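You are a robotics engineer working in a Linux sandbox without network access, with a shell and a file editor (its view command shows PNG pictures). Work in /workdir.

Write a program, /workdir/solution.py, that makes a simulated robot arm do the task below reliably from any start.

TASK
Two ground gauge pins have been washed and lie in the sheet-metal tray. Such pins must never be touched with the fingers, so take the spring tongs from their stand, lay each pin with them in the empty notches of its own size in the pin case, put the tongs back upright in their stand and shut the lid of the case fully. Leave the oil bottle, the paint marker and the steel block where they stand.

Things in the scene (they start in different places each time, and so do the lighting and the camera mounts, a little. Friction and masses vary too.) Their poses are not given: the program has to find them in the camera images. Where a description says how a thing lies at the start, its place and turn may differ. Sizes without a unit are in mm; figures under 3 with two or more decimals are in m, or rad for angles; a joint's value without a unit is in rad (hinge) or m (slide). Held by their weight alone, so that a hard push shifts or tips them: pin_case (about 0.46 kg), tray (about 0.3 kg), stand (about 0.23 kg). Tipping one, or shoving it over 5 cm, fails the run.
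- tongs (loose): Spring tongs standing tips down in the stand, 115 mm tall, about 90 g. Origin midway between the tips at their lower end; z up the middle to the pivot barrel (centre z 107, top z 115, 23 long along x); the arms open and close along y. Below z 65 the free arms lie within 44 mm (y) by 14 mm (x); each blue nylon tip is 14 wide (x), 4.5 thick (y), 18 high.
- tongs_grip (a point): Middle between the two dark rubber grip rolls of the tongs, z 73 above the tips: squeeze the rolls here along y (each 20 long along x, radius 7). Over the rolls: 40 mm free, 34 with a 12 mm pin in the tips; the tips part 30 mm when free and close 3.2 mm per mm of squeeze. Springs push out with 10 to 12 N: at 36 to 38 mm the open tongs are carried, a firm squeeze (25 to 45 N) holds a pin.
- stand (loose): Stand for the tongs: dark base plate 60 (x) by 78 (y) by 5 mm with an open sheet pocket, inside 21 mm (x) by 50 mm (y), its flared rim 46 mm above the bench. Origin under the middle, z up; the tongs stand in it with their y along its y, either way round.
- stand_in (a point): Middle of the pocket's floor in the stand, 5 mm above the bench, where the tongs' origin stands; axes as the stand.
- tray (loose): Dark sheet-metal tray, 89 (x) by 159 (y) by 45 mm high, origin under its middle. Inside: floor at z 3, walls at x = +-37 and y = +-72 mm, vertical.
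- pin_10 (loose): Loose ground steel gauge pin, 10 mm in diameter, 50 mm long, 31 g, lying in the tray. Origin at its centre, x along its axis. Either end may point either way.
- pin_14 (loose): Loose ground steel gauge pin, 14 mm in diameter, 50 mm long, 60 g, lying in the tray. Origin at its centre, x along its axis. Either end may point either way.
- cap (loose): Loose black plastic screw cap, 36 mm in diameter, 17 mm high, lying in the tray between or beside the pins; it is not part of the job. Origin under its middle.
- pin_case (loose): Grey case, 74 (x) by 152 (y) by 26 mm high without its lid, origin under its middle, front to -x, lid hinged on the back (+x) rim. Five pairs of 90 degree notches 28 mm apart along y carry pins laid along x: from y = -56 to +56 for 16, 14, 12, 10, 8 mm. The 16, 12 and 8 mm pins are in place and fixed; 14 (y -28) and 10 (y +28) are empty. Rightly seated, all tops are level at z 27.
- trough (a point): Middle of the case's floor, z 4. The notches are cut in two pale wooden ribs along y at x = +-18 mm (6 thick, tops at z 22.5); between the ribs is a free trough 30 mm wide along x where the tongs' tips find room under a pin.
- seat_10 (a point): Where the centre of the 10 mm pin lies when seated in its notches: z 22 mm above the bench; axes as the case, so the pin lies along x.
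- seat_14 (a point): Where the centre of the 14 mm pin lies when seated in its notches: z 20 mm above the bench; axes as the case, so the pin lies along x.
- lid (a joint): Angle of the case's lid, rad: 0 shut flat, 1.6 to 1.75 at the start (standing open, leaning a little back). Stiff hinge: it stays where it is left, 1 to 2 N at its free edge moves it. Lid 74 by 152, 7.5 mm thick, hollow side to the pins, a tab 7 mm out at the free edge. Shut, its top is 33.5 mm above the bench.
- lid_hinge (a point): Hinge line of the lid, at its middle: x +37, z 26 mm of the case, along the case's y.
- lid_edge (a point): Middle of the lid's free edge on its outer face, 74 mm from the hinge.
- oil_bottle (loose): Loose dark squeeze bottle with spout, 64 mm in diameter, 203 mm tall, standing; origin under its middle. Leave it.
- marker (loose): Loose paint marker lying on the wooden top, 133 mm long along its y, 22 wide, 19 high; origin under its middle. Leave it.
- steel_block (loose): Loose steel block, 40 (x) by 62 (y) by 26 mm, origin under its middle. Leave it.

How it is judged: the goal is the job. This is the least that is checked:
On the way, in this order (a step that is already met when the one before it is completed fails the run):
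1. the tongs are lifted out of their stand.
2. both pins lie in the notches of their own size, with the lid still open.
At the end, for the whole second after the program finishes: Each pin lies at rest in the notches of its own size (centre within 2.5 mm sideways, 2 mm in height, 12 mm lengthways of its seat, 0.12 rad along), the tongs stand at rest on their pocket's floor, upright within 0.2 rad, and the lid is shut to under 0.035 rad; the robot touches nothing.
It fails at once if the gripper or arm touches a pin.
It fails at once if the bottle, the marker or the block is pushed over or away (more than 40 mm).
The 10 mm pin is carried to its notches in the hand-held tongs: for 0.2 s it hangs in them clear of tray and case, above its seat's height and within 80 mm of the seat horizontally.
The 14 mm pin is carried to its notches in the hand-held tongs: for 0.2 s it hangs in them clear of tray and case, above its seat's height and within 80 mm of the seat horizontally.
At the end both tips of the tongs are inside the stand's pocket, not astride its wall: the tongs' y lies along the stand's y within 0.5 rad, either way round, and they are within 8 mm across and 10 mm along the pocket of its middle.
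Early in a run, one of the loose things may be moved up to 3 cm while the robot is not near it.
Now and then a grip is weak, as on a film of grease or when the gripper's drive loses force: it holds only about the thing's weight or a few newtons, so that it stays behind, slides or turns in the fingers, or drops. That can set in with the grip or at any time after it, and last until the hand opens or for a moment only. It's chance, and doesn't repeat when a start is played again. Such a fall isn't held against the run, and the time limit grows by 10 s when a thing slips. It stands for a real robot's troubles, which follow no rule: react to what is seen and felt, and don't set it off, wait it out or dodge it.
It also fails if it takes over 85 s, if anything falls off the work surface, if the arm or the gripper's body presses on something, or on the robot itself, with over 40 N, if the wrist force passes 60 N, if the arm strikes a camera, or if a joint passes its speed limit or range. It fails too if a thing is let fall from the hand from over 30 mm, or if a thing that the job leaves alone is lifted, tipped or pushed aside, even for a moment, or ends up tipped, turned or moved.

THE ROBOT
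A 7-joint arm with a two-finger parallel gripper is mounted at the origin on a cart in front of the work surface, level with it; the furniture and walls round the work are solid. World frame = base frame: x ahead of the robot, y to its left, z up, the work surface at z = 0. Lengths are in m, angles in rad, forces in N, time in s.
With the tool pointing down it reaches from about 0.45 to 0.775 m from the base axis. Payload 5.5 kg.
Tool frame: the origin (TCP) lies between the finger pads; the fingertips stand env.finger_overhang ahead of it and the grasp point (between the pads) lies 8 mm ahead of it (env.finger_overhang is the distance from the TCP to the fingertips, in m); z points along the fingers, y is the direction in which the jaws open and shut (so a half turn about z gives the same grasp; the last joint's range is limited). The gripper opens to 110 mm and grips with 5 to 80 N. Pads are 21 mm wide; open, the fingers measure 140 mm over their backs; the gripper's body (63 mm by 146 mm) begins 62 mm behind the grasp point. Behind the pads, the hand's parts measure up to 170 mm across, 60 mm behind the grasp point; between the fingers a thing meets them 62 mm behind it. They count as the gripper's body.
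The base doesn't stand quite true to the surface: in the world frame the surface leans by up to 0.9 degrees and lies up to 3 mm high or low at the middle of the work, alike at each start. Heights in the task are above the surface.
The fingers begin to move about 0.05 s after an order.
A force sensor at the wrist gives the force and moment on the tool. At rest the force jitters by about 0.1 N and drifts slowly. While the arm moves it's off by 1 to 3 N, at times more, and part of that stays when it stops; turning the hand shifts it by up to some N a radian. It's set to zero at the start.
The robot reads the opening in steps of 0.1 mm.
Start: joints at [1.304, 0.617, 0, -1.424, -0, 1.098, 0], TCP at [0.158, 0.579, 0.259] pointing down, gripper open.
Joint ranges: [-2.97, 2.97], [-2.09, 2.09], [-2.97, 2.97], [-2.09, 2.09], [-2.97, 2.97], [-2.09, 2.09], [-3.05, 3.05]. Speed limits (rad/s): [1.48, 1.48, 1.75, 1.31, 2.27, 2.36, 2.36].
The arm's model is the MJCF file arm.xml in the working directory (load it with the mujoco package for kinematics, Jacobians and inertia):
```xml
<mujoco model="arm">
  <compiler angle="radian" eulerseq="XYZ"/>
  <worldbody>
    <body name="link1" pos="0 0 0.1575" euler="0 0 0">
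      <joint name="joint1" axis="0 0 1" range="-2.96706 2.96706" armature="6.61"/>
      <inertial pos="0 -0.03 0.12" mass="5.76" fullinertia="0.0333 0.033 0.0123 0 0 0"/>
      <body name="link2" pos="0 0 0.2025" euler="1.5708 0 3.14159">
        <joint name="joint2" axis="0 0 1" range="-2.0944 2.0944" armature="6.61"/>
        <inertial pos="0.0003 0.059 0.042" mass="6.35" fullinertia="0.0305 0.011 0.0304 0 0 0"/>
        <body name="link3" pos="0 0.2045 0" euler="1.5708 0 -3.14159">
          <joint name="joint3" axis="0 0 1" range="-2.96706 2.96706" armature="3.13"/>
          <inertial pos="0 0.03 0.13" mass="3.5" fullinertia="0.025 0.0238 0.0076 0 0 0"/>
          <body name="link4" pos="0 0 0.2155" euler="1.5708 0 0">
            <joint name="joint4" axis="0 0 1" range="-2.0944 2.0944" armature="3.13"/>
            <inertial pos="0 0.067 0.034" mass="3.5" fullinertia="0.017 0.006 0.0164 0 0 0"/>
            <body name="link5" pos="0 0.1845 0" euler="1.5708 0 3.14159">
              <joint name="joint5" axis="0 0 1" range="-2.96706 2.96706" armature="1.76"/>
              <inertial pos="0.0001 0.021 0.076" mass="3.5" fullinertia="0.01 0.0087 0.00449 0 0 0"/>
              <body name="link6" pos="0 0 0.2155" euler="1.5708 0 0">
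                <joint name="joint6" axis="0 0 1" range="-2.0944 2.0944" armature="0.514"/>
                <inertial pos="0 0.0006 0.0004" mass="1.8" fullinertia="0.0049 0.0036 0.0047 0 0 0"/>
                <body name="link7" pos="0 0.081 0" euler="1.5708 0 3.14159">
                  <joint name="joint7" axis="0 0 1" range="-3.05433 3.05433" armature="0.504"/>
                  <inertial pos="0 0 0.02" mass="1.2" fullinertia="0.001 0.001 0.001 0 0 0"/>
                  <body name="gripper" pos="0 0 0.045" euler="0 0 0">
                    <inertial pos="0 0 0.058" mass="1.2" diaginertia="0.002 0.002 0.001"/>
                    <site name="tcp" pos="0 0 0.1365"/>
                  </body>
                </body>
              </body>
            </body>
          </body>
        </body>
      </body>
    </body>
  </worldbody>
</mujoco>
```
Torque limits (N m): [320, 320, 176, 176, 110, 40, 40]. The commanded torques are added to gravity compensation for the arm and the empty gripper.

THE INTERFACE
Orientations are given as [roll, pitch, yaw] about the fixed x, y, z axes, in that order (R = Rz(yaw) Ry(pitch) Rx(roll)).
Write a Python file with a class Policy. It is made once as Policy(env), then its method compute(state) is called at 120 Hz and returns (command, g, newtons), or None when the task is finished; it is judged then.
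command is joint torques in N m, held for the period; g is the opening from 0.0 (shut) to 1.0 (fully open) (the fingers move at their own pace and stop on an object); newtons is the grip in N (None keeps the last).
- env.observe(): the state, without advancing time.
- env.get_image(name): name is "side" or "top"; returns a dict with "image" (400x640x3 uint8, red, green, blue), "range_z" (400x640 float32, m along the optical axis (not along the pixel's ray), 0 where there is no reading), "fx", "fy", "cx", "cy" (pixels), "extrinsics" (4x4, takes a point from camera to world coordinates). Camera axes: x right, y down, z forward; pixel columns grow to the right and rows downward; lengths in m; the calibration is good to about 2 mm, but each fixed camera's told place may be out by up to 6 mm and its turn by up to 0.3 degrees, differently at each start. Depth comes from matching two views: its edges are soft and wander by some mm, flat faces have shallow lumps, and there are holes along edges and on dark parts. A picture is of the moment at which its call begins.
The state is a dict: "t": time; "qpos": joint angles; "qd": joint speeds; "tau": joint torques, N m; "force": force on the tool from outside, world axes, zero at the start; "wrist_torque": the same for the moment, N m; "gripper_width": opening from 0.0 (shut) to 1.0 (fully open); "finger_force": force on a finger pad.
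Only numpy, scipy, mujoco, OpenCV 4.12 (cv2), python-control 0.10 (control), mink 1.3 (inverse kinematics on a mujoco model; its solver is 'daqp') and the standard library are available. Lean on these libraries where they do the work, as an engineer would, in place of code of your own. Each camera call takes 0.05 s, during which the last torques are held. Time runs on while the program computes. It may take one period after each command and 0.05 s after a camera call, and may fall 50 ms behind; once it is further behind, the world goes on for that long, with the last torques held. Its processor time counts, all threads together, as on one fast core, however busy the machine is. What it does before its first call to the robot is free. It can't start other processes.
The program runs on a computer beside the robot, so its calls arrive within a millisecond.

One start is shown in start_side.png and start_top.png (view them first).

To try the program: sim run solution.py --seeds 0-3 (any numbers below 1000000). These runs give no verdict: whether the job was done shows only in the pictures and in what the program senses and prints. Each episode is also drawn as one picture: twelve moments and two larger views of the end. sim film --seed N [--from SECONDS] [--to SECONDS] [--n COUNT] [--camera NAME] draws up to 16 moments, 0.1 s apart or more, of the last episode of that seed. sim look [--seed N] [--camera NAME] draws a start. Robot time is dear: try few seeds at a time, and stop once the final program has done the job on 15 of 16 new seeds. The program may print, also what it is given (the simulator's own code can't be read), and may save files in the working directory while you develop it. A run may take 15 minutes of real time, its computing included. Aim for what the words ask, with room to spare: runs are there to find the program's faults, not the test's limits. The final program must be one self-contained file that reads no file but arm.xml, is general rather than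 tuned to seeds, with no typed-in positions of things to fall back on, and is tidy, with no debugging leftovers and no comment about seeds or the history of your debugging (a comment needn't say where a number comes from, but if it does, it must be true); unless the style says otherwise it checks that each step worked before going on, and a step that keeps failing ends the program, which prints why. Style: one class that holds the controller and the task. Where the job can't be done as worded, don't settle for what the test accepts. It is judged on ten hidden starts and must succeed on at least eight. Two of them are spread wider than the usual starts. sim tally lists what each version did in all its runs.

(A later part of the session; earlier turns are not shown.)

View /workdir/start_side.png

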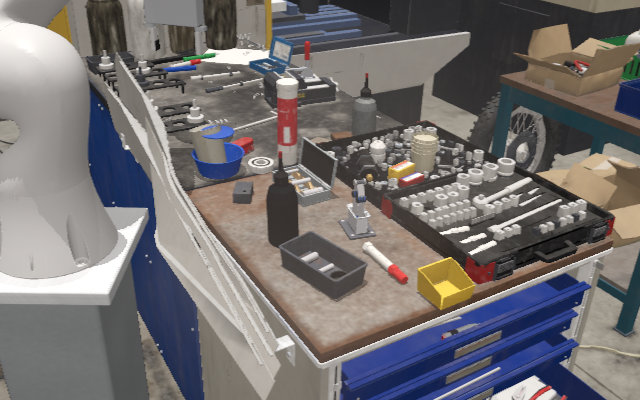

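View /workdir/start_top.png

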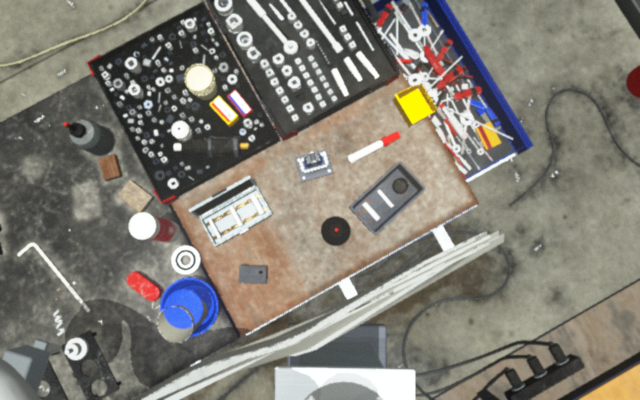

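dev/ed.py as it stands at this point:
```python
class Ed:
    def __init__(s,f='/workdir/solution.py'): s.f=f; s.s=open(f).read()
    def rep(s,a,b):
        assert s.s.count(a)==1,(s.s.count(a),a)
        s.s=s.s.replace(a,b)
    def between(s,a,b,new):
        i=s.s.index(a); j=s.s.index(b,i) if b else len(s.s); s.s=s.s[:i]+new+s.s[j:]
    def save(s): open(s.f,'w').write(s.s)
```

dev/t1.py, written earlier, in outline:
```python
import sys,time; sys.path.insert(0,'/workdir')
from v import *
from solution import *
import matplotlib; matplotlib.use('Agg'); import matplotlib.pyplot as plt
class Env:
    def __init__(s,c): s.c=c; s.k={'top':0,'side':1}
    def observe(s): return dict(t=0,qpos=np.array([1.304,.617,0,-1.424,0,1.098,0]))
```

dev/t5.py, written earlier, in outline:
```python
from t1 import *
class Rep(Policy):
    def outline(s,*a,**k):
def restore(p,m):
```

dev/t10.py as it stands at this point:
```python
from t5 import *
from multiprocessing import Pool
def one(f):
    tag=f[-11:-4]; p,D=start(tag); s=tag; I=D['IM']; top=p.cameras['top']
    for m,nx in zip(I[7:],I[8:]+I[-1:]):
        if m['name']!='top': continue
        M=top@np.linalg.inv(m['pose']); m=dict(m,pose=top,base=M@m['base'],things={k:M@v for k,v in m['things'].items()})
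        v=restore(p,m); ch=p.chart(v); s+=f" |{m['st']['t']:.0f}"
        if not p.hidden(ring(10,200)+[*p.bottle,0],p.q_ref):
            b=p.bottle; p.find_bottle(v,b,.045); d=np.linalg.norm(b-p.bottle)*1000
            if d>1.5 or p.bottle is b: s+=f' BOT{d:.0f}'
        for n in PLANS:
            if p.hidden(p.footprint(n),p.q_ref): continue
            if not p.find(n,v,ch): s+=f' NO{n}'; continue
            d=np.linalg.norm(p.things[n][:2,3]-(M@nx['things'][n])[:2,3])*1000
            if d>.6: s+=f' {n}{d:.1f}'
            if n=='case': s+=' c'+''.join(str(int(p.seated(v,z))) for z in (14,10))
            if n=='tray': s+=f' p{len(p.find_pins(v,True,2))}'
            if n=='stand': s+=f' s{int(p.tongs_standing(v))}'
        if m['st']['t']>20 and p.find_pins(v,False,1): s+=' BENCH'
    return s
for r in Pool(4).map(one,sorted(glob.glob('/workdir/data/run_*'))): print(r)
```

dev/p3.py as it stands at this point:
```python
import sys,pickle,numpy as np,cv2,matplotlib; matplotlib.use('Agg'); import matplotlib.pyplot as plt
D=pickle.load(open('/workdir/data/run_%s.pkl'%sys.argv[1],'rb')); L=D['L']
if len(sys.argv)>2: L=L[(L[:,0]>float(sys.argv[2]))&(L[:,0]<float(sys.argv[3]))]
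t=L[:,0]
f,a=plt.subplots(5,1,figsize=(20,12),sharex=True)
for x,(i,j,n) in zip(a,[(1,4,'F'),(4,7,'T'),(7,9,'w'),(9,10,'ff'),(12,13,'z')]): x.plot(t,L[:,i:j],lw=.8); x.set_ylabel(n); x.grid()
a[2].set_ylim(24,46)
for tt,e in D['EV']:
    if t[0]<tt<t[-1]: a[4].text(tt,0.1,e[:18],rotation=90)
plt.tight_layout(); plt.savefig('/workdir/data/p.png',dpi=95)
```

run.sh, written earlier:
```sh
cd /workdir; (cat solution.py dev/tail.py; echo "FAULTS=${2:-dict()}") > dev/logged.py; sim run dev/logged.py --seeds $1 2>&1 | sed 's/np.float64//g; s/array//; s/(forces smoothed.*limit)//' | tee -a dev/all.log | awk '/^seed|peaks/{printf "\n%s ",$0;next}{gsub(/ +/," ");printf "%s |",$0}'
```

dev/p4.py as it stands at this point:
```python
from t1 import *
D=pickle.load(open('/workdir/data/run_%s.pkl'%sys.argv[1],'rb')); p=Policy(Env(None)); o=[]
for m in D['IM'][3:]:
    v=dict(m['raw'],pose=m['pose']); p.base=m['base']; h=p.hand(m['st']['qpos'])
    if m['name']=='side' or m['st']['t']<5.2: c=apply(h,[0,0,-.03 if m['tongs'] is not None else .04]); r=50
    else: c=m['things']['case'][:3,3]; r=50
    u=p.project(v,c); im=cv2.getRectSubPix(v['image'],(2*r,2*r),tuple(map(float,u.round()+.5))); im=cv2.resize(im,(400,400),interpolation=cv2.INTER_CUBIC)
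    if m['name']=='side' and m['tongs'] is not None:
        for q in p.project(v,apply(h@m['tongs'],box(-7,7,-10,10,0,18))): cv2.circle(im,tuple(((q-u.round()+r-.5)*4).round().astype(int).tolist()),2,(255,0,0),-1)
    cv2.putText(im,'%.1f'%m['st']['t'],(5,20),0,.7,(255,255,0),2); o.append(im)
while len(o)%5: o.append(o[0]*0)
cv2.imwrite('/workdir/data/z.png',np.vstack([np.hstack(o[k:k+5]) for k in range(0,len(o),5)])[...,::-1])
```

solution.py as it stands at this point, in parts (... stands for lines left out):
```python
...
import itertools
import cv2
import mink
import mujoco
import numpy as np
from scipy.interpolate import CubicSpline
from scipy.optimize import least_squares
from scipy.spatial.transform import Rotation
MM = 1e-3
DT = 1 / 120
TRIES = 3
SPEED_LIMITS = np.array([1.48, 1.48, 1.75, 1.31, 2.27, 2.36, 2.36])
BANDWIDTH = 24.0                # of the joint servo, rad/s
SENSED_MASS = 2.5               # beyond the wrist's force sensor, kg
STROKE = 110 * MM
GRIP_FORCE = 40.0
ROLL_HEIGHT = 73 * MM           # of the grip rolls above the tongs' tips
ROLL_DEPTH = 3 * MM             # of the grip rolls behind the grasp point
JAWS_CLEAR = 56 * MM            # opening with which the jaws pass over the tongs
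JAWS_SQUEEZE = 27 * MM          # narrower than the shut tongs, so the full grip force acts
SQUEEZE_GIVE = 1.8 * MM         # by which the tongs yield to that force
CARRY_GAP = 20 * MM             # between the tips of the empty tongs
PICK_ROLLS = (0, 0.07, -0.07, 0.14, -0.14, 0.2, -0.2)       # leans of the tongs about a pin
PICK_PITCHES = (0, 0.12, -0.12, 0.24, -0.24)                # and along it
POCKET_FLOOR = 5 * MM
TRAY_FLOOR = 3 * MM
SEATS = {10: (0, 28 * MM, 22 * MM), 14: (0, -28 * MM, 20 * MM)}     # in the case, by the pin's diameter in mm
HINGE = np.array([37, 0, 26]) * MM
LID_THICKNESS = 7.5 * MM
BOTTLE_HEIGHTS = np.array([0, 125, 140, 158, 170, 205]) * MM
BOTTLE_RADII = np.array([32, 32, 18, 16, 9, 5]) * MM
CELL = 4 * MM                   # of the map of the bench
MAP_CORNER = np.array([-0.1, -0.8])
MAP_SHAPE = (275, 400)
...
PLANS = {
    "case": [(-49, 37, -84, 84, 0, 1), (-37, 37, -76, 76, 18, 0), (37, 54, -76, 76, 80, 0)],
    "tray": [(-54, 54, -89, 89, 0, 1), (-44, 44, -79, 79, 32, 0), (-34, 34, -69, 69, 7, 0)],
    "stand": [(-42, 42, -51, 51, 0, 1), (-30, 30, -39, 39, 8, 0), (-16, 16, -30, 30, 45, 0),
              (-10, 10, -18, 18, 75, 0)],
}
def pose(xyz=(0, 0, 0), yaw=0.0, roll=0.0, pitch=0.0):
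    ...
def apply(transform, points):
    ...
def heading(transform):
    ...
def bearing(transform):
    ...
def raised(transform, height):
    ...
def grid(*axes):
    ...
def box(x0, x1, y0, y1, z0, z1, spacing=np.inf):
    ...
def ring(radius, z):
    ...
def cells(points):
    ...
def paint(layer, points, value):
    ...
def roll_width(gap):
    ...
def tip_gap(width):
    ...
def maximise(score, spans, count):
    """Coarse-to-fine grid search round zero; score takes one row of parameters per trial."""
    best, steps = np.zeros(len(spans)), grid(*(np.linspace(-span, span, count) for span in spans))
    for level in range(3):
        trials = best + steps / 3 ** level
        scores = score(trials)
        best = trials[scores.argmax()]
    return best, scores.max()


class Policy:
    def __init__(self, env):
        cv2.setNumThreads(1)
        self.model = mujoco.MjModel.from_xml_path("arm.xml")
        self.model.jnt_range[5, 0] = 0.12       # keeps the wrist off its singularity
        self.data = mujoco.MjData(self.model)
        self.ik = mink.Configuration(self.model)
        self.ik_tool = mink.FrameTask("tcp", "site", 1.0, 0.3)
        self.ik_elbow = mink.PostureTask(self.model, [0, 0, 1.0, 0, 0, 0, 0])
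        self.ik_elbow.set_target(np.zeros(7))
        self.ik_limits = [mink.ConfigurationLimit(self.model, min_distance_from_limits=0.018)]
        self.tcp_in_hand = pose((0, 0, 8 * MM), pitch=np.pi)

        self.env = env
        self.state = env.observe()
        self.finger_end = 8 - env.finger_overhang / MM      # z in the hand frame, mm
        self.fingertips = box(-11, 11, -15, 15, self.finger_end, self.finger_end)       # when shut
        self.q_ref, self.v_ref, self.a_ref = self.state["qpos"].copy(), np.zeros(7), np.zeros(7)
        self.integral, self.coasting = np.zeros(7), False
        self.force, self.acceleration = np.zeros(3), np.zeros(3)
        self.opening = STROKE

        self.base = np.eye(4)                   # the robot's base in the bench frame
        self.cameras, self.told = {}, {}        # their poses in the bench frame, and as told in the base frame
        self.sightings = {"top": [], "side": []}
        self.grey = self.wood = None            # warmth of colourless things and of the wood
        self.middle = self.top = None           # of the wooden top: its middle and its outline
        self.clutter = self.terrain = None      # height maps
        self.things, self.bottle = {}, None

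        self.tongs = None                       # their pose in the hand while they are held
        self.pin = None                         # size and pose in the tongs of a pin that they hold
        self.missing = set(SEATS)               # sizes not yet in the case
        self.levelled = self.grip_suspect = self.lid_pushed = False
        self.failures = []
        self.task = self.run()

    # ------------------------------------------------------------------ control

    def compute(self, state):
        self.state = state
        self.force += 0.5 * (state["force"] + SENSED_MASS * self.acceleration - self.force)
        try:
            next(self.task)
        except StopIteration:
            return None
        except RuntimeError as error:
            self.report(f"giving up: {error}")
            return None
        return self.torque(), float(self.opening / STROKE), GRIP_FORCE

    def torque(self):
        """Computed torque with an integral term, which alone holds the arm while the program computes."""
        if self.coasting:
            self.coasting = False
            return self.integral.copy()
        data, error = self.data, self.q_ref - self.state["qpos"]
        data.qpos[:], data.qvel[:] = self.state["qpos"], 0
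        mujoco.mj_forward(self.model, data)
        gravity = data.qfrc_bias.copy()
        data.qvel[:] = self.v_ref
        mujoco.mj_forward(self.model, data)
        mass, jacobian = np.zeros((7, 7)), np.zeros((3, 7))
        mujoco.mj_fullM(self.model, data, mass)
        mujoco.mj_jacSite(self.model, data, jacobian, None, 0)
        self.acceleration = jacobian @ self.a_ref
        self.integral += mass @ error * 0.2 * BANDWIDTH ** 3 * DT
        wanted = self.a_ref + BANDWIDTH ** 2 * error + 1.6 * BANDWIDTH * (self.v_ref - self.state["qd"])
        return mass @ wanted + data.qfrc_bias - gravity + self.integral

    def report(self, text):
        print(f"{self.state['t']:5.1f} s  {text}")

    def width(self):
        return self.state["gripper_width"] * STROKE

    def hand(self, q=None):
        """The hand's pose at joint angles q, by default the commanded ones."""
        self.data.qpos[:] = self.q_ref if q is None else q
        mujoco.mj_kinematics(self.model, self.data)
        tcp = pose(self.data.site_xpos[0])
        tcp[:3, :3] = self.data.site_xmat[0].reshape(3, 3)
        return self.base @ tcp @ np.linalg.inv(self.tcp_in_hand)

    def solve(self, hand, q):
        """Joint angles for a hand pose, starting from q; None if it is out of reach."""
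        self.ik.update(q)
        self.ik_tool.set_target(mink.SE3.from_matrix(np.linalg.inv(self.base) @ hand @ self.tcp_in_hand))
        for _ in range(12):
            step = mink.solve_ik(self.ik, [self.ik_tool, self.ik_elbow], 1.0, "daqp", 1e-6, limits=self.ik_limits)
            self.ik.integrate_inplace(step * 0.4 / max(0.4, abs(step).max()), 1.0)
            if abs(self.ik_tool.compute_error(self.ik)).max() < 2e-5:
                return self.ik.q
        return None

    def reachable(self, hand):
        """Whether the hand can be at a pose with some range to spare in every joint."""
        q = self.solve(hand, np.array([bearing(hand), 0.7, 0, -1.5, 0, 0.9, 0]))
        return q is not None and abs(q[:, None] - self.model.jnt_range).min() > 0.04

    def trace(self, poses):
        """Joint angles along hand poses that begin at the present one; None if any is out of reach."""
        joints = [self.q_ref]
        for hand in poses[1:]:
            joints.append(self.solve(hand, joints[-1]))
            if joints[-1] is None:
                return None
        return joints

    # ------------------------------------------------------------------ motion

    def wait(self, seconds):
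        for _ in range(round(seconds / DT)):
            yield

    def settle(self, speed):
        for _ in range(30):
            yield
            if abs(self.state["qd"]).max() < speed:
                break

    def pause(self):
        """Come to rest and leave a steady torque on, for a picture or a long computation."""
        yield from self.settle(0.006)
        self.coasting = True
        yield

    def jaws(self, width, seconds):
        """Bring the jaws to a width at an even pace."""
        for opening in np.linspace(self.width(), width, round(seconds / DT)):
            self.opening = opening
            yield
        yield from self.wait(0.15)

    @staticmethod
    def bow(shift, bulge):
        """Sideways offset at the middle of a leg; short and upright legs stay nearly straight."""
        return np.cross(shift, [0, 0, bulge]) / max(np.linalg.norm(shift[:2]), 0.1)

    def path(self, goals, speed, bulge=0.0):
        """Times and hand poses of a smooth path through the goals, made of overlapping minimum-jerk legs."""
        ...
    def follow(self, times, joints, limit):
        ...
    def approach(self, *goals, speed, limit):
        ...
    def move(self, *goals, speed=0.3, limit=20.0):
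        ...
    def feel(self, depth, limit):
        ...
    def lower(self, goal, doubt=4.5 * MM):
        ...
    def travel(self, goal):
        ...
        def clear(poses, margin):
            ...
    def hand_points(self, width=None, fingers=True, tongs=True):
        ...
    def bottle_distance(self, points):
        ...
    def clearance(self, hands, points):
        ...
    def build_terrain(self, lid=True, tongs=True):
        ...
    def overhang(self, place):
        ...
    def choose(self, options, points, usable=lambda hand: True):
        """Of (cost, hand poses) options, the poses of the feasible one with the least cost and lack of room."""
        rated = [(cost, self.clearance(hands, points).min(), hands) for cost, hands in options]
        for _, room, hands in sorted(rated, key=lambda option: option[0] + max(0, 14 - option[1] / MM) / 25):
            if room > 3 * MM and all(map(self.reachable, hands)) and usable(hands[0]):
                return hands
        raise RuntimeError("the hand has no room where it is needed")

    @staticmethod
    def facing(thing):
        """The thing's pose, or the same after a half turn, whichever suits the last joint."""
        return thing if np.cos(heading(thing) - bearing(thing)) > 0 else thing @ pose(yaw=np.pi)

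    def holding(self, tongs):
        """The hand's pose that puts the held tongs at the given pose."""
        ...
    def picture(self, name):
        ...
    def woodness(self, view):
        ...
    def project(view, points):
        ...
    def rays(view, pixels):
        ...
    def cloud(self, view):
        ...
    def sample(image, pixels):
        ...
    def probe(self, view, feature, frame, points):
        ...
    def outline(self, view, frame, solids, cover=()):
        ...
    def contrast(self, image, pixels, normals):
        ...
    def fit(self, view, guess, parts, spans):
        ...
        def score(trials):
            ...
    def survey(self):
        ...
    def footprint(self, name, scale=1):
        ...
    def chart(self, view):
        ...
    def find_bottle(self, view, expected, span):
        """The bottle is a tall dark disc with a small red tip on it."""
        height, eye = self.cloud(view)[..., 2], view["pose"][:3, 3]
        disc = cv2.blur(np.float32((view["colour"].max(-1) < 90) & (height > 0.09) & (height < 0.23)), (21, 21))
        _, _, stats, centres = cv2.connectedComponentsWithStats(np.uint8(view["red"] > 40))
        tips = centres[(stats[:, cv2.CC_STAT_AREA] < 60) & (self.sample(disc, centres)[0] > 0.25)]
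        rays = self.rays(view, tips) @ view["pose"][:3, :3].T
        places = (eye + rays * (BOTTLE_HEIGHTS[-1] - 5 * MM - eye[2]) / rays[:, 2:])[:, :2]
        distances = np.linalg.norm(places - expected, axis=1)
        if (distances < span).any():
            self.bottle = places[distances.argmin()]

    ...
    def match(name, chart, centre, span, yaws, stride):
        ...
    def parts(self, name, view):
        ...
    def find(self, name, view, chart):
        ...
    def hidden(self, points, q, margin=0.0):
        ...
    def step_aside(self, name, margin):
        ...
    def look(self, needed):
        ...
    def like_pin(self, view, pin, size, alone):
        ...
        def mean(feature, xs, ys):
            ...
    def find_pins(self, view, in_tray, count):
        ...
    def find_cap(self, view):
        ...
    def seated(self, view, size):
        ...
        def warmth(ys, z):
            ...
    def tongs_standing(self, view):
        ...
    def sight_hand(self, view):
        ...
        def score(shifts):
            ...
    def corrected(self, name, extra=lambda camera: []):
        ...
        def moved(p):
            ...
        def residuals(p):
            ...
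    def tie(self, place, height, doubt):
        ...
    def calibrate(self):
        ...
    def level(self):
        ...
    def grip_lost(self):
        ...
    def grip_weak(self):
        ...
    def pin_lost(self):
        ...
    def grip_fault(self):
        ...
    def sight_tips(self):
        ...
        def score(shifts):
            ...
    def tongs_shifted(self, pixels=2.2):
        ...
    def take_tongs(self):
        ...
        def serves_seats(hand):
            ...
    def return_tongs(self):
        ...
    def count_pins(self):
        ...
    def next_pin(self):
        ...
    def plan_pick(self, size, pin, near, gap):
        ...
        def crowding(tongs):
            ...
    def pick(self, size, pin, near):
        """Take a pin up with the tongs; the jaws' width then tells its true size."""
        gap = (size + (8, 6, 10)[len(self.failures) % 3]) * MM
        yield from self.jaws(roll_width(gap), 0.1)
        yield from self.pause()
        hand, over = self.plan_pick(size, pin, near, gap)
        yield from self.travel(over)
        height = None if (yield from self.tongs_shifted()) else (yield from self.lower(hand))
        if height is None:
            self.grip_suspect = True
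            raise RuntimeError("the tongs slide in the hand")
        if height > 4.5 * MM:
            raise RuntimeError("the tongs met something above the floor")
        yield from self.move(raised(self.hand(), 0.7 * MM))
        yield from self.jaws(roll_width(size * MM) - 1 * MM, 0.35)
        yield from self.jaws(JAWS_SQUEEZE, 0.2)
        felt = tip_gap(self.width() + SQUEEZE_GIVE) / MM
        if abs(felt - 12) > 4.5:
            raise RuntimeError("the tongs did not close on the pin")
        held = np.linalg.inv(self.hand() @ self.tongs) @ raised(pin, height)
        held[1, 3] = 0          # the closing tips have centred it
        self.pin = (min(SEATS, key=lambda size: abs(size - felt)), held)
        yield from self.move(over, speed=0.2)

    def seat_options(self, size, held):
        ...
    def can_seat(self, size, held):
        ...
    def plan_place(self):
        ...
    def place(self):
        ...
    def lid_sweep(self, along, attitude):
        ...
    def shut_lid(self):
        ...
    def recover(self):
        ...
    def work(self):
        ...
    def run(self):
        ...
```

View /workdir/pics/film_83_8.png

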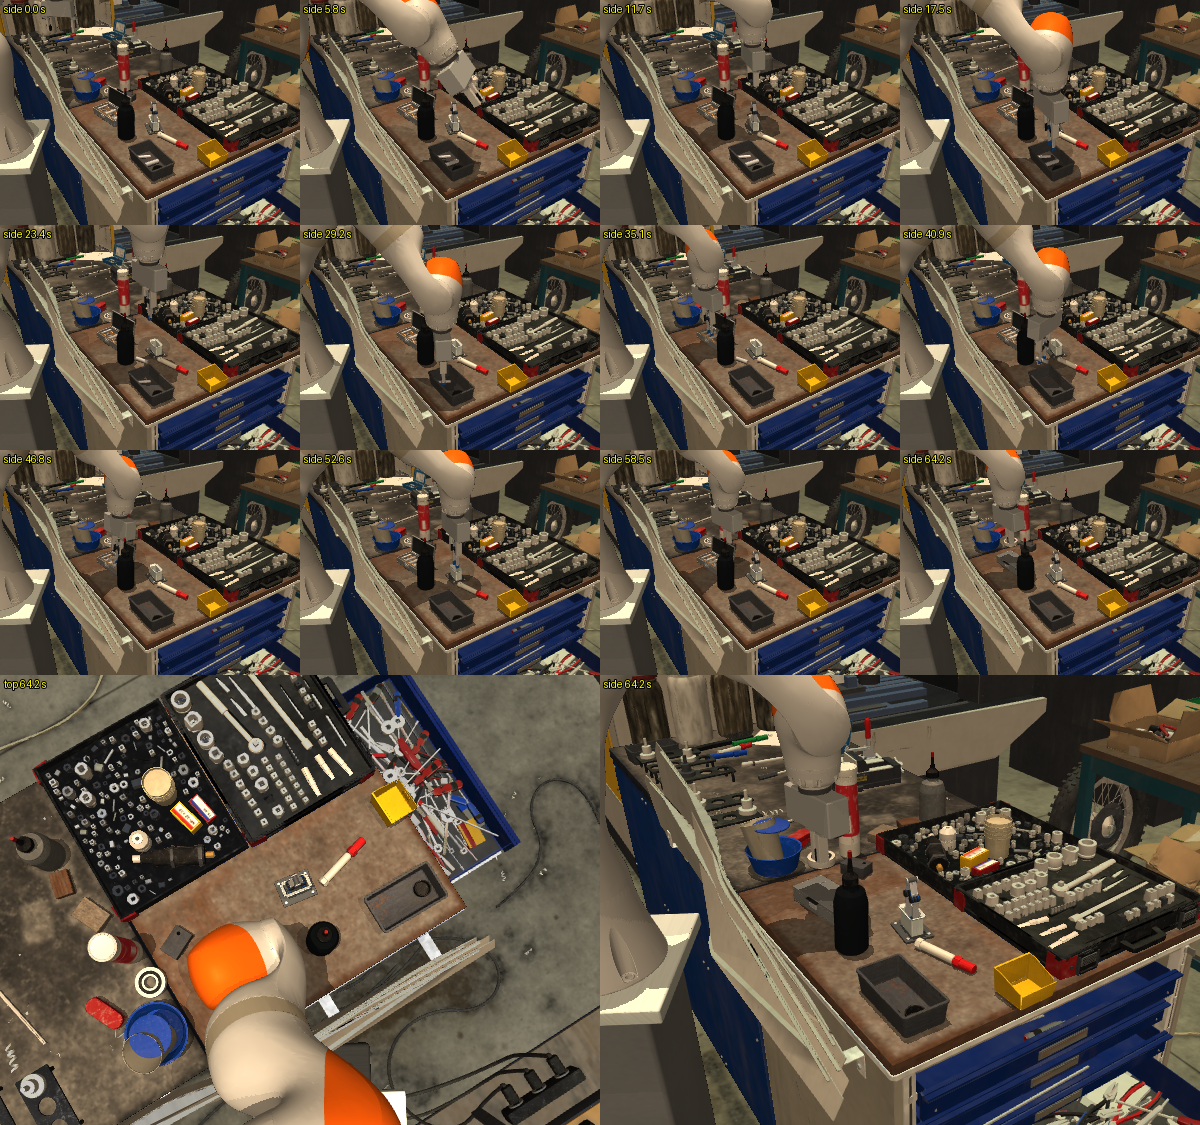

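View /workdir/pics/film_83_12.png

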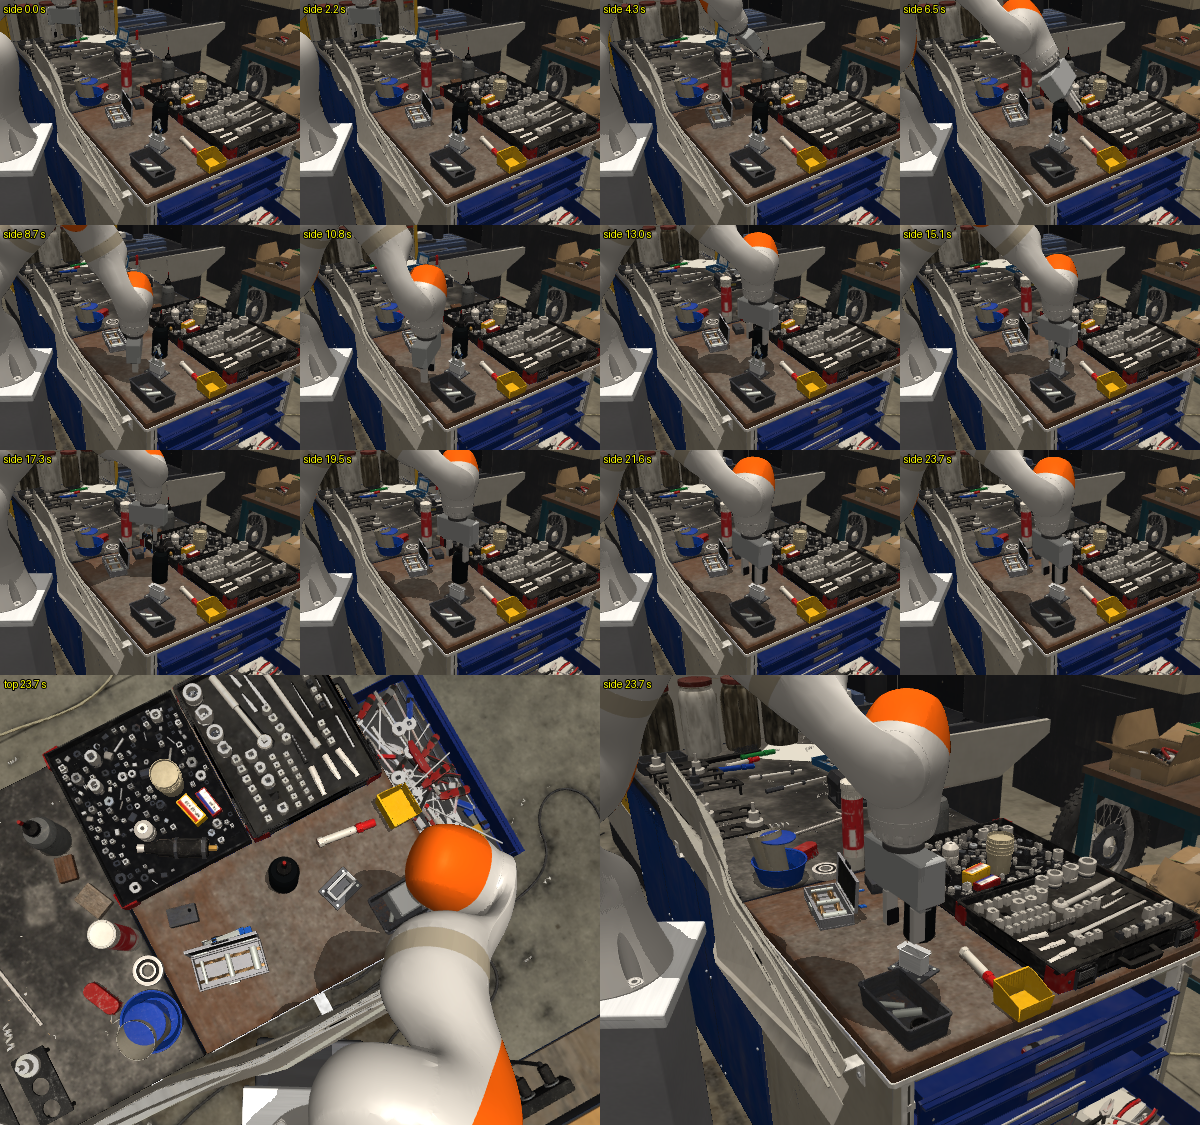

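```bash
cd /workdir; python - <<'E'
import sys; sys.path.insert(0,'dev')
from ed import *
e=Ed()
e.rep('''        gap = (size + (8, 6, 10)[len(self.failures) % 3]) * MM
''','''        gap = (size + (8, 6, 10)[self.missed_picks % 3]) * MM
        self.missed_picks += 1
''')
e.rep('''        self.pin = (min(SEATS, key=lambda size: abs(size - felt)), held)
''','''        self.pin, self.missed_picks = (min(SEATS, key=lambda size: abs(size - felt)), held), 0
''')
e.rep('        self.failures = []\n','        self.failures, self.missed_picks = [], 0\n')
e.rep('"""Take a pin up with the tongs; the jaws\' width then tells its true size."""','"""Take a pin up, with another gap after each miss; the jaws\' width then tells the pin\'s true size."""')
e.save()
E
cat > dev/t13.py <<'E'
from t1 import *
from multiprocessing import Pool
C=load()
class Q(Policy):
    def fit(s,*a):
        r=super().fit(*a); s.qs.append(r[1]); return r
def one(k):
    p=Q(Env(C[k])); p.qs=[]; p.survey(); v=p.picture('top'); u=p.project(v,np.r_[p.bottle,.2]).round().astype(int); h=p.cloud(v)[...,2]
    disc=cv2.blur(np.float32((v['colour'].max(-1)<90)&(h>.09)&(h<.23)),(21,21)); w=np.s_[u[1]-5:u[1]+6,u[0]-5:u[0]+6]
    x,y,z=apply(np.linalg.inv(p.things['stand']),p.cloud(v)).reshape(-1,3).T
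    return [v['red'][w].max(),(v['red'][w]>40).sum(),disc[u[1],u[0]],np.median(v['colour'].max(-1)[w]),*p.qs[1::2],np.count_nonzero((abs(x)<.025)&(abs(y)<.03)&(abs(z-.1)<.03))]
R=np.array(Pool(4).map(one,range(len(C)))); np.set_printoptions(suppress=True,precision=2); print(R.min(0),R.max(0),sep='\n')
E
OMP_NUM_THREADS=1 python dev/t13.py; awk 'length>120{print FNR}' solution.py; for c in $(grep -o "^[A-Z_]* =" solution.py | tr -d ' ='); do [ $(grep -c "\b$c\b" solution.py) -lt 2 ] && echo unused $c; done; for c in $(grep -o "def [a-z_]*" solution.py | cut -c5-); do [ $(grep -c "\b$c\b" solution.py) -lt 2 ] && echo unused $c; done; true
```

```text
[137.23  19.     0.29  28.34   0.55   0.44   0.51  80.  ]
[186.06  27.     0.93  70.71   0.87   0.75   0.78 163.  ]
unused __init__
unused compute
```

```bash
cd /workdir; cat > dev/t14.py <<'E'
from t5 import *
from multiprocessing import Pool
C=load()
def one(k):
    p=Policy(Env(C[k])); p.survey(); return p.bottle
np.save(sys.argv[1],np.array(Pool(4).map(one,range(len(C)))))
E
export OMP_NUM_THREADS=1; python dev/t14.py /tmp/a.npy; python - <<'E'
import sys; sys.path.insert(0,'dev')
from ed import *
e=Ed()
e.between('        tips = centres[','    @staticmethod\n    def match','''        rays = self.rays(view, centres) @ view["pose"][:3, :3].T
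        places = (eye + rays * (BOTTLE_HEIGHTS[-1] - 5 * MM - eye[2]) / rays[:, 2:])[:, :2]
        plausible = (stats[:, cv2.CC_STAT_AREA] < 60) & (np.linalg.norm(places - expected, axis=1) < span)
        scores = self.sample(disc, centres)[0] * plausible
        if scores.max() > 0.12:
            self.bottle = places[scores.argmax()]

''')
e.rep('max(-1) < 90)','max(-1) < 105)')
e.save()
E
python dev/t14.py /tmp/b.npy; python -c "
import numpy as np; print(abs(np.load('/tmp/a.npy')-np.load('/tmp/b.npy')).max())"; python dev/t10.py | grep -o "BOT[0-9]*" | tr '\n' ' '; sim run solution.py --seeds 200-207 | sed 's/(forces smoothed.*limit)//' | awk '/^seed|peaks/{printf "\n%s ",$0;next}{gsub(/ +/," ");printf "%s |",$0}'
```

```text
1.3877787807814457e-17
BOT3 BOT2 BOT3 BOT21 
seed 200: ran (49.84 s, 3.59 s of it while the program computed) 
  peaks : {'wrist_N': 7.82, 'joint_speed': 0.75}  printed: | 15.8 s the tongs are in hand | 25.0 s the 14 mm pin is laid | 34.5 s the 10 mm pin is laid | 41.1 s the tongs are back in their stand | 48.5 s the lid is shut, its top felt at 34.0 mm | 48.5 s the job is done |
seed 201: ran (51.37 s, 3.08 s of it while the program computed) 
  peaks : {'wrist_N': 9.71, 'joint_speed': 0.74}  printed: | 16.1 s the tongs are in hand | 26.7 s the 14 mm pin is laid | 35.5 s the 10 mm pin is laid | 42.0 s the tongs are back in their stand | 50.1 s the lid is shut, its top felt at 33.3 mm | 50.1 s the job is done |
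seed 202: ran (51.48 s, 2.03 s of it while the program computed) 
  peaks : {'wrist_N': 6.29, 'joint_speed': 0.75}  printed: | 14.8 s the tongs are in hand | 25.0 s the 14 mm pin is laid | 35.2 s the 10 mm pin is laid | 41.8 s the tongs are back in their stand | 50.2 s the lid is shut, its top felt at 33.2 mm | 50.2 s the job is done |
seed 203: ran (53.88 s, 1.59 s of it while the program computed) 
  peaks : {'wrist_N': 6.73, 'joint_speed': 0.75}  printed: | 15.3 s the tongs are in hand | 26.4 s the 14 mm pin is laid | 36.8 s the 10 mm pin is laid | 44.2 s the tongs are back in their stand | 52.6 s the lid is shut, its top felt at 32.9 mm | 52.6 s the job is done |
seed 204: ran (50.03 s, 1.98 s of it while the program computed) 
  peaks : {'wrist_N': 7.53, 'joint_speed': 0.75}  printed: | 14.9 s the tongs are in hand | 24.7 s the 14 mm pin is laid | 34.6 s the 10 mm pin is laid | 40.8 s the tongs are back in their stand | 48.7 s the lid is shut, its top felt at 33.6 mm | 48.7 s the job is done |
seed 205: ran (54.83 s, 3.1 s of it while the program computed) 
  peaks : {'wrist_N': 6.05, 'joint_speed': 0.75}  printed: | 15.4 s the tongs are in hand | 25.6 s the 14 mm pin is laid | 38.1 s the 10 mm pin is laid | 46.1 s the tongs are back in their stand | 53.5 s the lid is shut, its top felt at 34.2 mm | 53.5 s the job is done |
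seed 206: ran (55.41 s, 1.81 s of it while the program computed) 
  peaks : {'wrist_N': 6.19, 'joint_speed': 0.75}  printed: | 14.9 s the tongs are in hand | 25.9 s the 14 mm pin is laid | 38.5 s the 10 mm pin is laid | 45.9 s the tongs are back in their stand | 54.1 s the lid is shut, its top felt at 33.8 mm | 54.1 s the job is done |
seed 207: ran (59.97 s, 2.86 s of it while the program computed) 
  peaks : {'wrist_N': 6.2, 'joint_speed': 0.75}  printed: | 15.9 s the tongs are in hand | 30.0 s the 14 mm pin is laid | 43.3 s the 10 mm pin is laid | 49.7 s the tongs are back in their stand | 58.7 s the lid is shut, its top felt at 33.5 mm | 58.7 s the job is done |
seed 200 drawn, picture: /workdir/pics/film_91_200.png 
seed 201 drawn, picture: /workdir/pics/film_91_201.png 
seed 202 drawn, picture: /workdir/pics/film_91_202.png 
seed 203 drawn, picture: /workdir/pics/film_91_203.png 
seed 204 drawn, picture: /workdir/pics/film_91_204.png 
seed 205 drawn, picture: /workdir/pics/film_91_205.png 
seed 206 drawn, picture: /workdir/pics/film_91_206.png 
seed 207 drawn, picture: /workdir/pics/film_91_207.png 8 run |
```

```bash
cd /workdir; sim run solution.py --seeds 208-215 | sed 's/(forces smoothed.*limit)//' | awk '/^seed|peaks/{printf "\n%s ",$0;next}{gsub(/ +/," ");printf "%s |",$0}'; echo; sim film --seed 200 --camera top --from 0 --to 49 --n 2; python -c "
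import cv2,glob,os
f=max(glob.glob('pics/part*'),key=os.path.getmtime); print(f,cv2.imread(f).shape)"
```

```text

seed 208: ran (51.23 s, 2.88 s of it while the program computed) 
  peaks : {'wrist_N': 8.13, 'joint_speed': 0.75}  printed: | 14.9 s the tongs are in hand | 25.1 s the 14 mm pin is laid | 35.7 s the 10 mm pin is laid | 41.9 s the tongs are back in their stand | 49.9 s the lid is shut, its top felt at 33.3 mm | 49.9 s the job is done |
seed 209: ran (52.63 s, 1.82 s of it while the program computed) 
  peaks : {'wrist_N': 6.97, 'joint_speed': 0.75}  printed: | 14.3 s the tongs are in hand | 25.1 s the 14 mm pin is laid | 35.9 s the 10 mm pin is laid | 43.1 s the tongs are back in their stand | 51.3 s the lid is shut, its top felt at 33.7 mm | 51.3 s the job is done |
seed 210: ran (36.78 s, 2.27 s of it while the program computed) 
  peaks : {'wrist_N': 6.96, 'joint_speed': 0.73}  printed: | 15.4 s the tongs are in hand | 19.5 s the tongs met something above the floor; trying again | 22.5 s the tongs have shifted in the hand by [0. 4.2 1.3] mm | 27.5 s the tongs met something above the floor; trying again | 30.5 s the tongs have shifted in the hand by [-0.1 3.5 1.8] mm | 35.5 s giving up: the tongs met something above the floor |
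seed 211: ran (54.36 s, 2.1 s of it while the program computed) 
  peaks : {'wrist_N': 7.28, 'joint_speed': 0.75}  printed: | 14.6 s the tongs are in hand | 25.6 s the 14 mm pin is laid | 37.5 s the 10 mm pin is laid | 44.6 s the tongs are back in their stand | 53.1 s the lid is shut, its top felt at 33.2 mm | 53.1 s the job is done |
seed 212: ran (52.86 s, 1.87 s of it while the program computed) 
  peaks : {'wrist_N': 5.69, 'joint_speed': 0.75}  printed: | 14.8 s the tongs are in hand | 25.5 s the 14 mm pin is laid | 36.1 s the 10 mm pin is laid | 43.3 s the tongs are back in their stand | 51.6 s the lid is shut, its top felt at 34.4 mm | 51.6 s the job is done |
seed 213: ran (51.7 s, 1.53 s of it while the program computed) 
  peaks : {'wrist_N': 7.74, 'joint_speed': 0.75}  printed: | 16.0 s the tongs are in hand | 26.3 s the 14 mm pin is laid | 35.7 s the 10 mm pin is laid | 42.9 s the tongs are back in their stand | 50.4 s the lid is shut, its top felt at 32.7 mm | 50.4 s the job is done |
seed 214: ran (50.56 s, 1.86 s of it while the program computed) 
  peaks : {'wrist_N': 7.54, 'joint_speed': 0.75}  printed: | 13.9 s the tongs are in hand | 24.2 s the 14 mm pin is laid | 35.0 s the 10 mm pin is laid | 42.0 s the tongs are back in their stand | 49.3 s the lid is shut, its top felt at 33.8 mm | 49.3 s the job is done |
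seed 215: ran (56.3 s, 2.83 s of it while the program computed) 
  peaks : {'wrist_N': 7.22, 'joint_speed': 0.75}  printed: | 14.3 s the tongs are in hand | 26.5 s the 14 mm pin is laid | 38.7 s the 10 mm pin is laid | 46.7 s the tongs are back in their stand | 55.0 s the lid is shut, its top felt at 32.6 mm | 55.0 s the job is done |
seed 208 drawn, picture: /workdir/pics/film_99_208.png 
seed 209 drawn, picture: /workdir/pics/film_99_209.png 
seed 210 drawn, picture: /workdir/pics/film_99_210.png 
seed 211 drawn, picture: /workdir/pics/film_99_211.png 
seed 212 drawn, picture: /workdir/pics/film_99_212.png 
seed 213 drawn, picture: /workdir/pics/film_99_213.png 
seed 214 drawn, picture: /workdir/pics/film_99_214.png 
seed 215 drawn, picture: /workdir/pics/film_99_215.png 8 run |
picture: /workdir/pics/part_2_200.png
pics/part_2_200.png (450, 1200, 3)
```

```bash
cd /workdir; sh dev/run.sh 210; T=$(tail -5 dev/all.log | grep tag | awk '{print $2}'); echo $T; python dev/p3.py $T 16 36; sed -i "s/c=m\['things'\]\['case'\]/c=m['things']['tray']/" dev/p4.py; python dev/p4.py $T
```

View /workdir/pics/film_99_210.png

View /workdir/data/z.png

```text

seed 210: ran (37.18 s, 2.35 s of it while the program computed) 
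  peaks : {'wrist_N': 6.06, 'joint_speed': 0.73}  printed: | 8.5 s z 0.6 | 15.0 s tips [-0.4 -0.4] | 15.0 s the tongs are in hand | 17.9 s tips [-0.2 0. ] | 19.3 s z 38.2 | 19.3 s the tongs met something above the floor; trying again | 20.0 s tips [ 2.2 -1.2] | 21.1 s tips [ 0.2 -1.9] | 22.2 s the tongs have shifted in the hand by [0. 4. 1.4] mm | 26.2 s tips [ 0.7 -0.1] | 27.5 s z 38.2 | 27.5 s the tongs met something above the floor; trying again | 28.6 s tips [ 2. -1.3] | 29.7 s tips [ 0.1 -1.9] | 30.8 s the tongs have shifted in the hand by [-0.1 3.6 1.8] mm | 34.6 s tips [0.3 0.3] | 35.9 s z 39.0 | 35.9 s giving up: the tongs met something above the floor | tag 0.38605 |
seed 210 drawn, picture: /workdir/pics/film_100_210.png 1 run |0.38605
```

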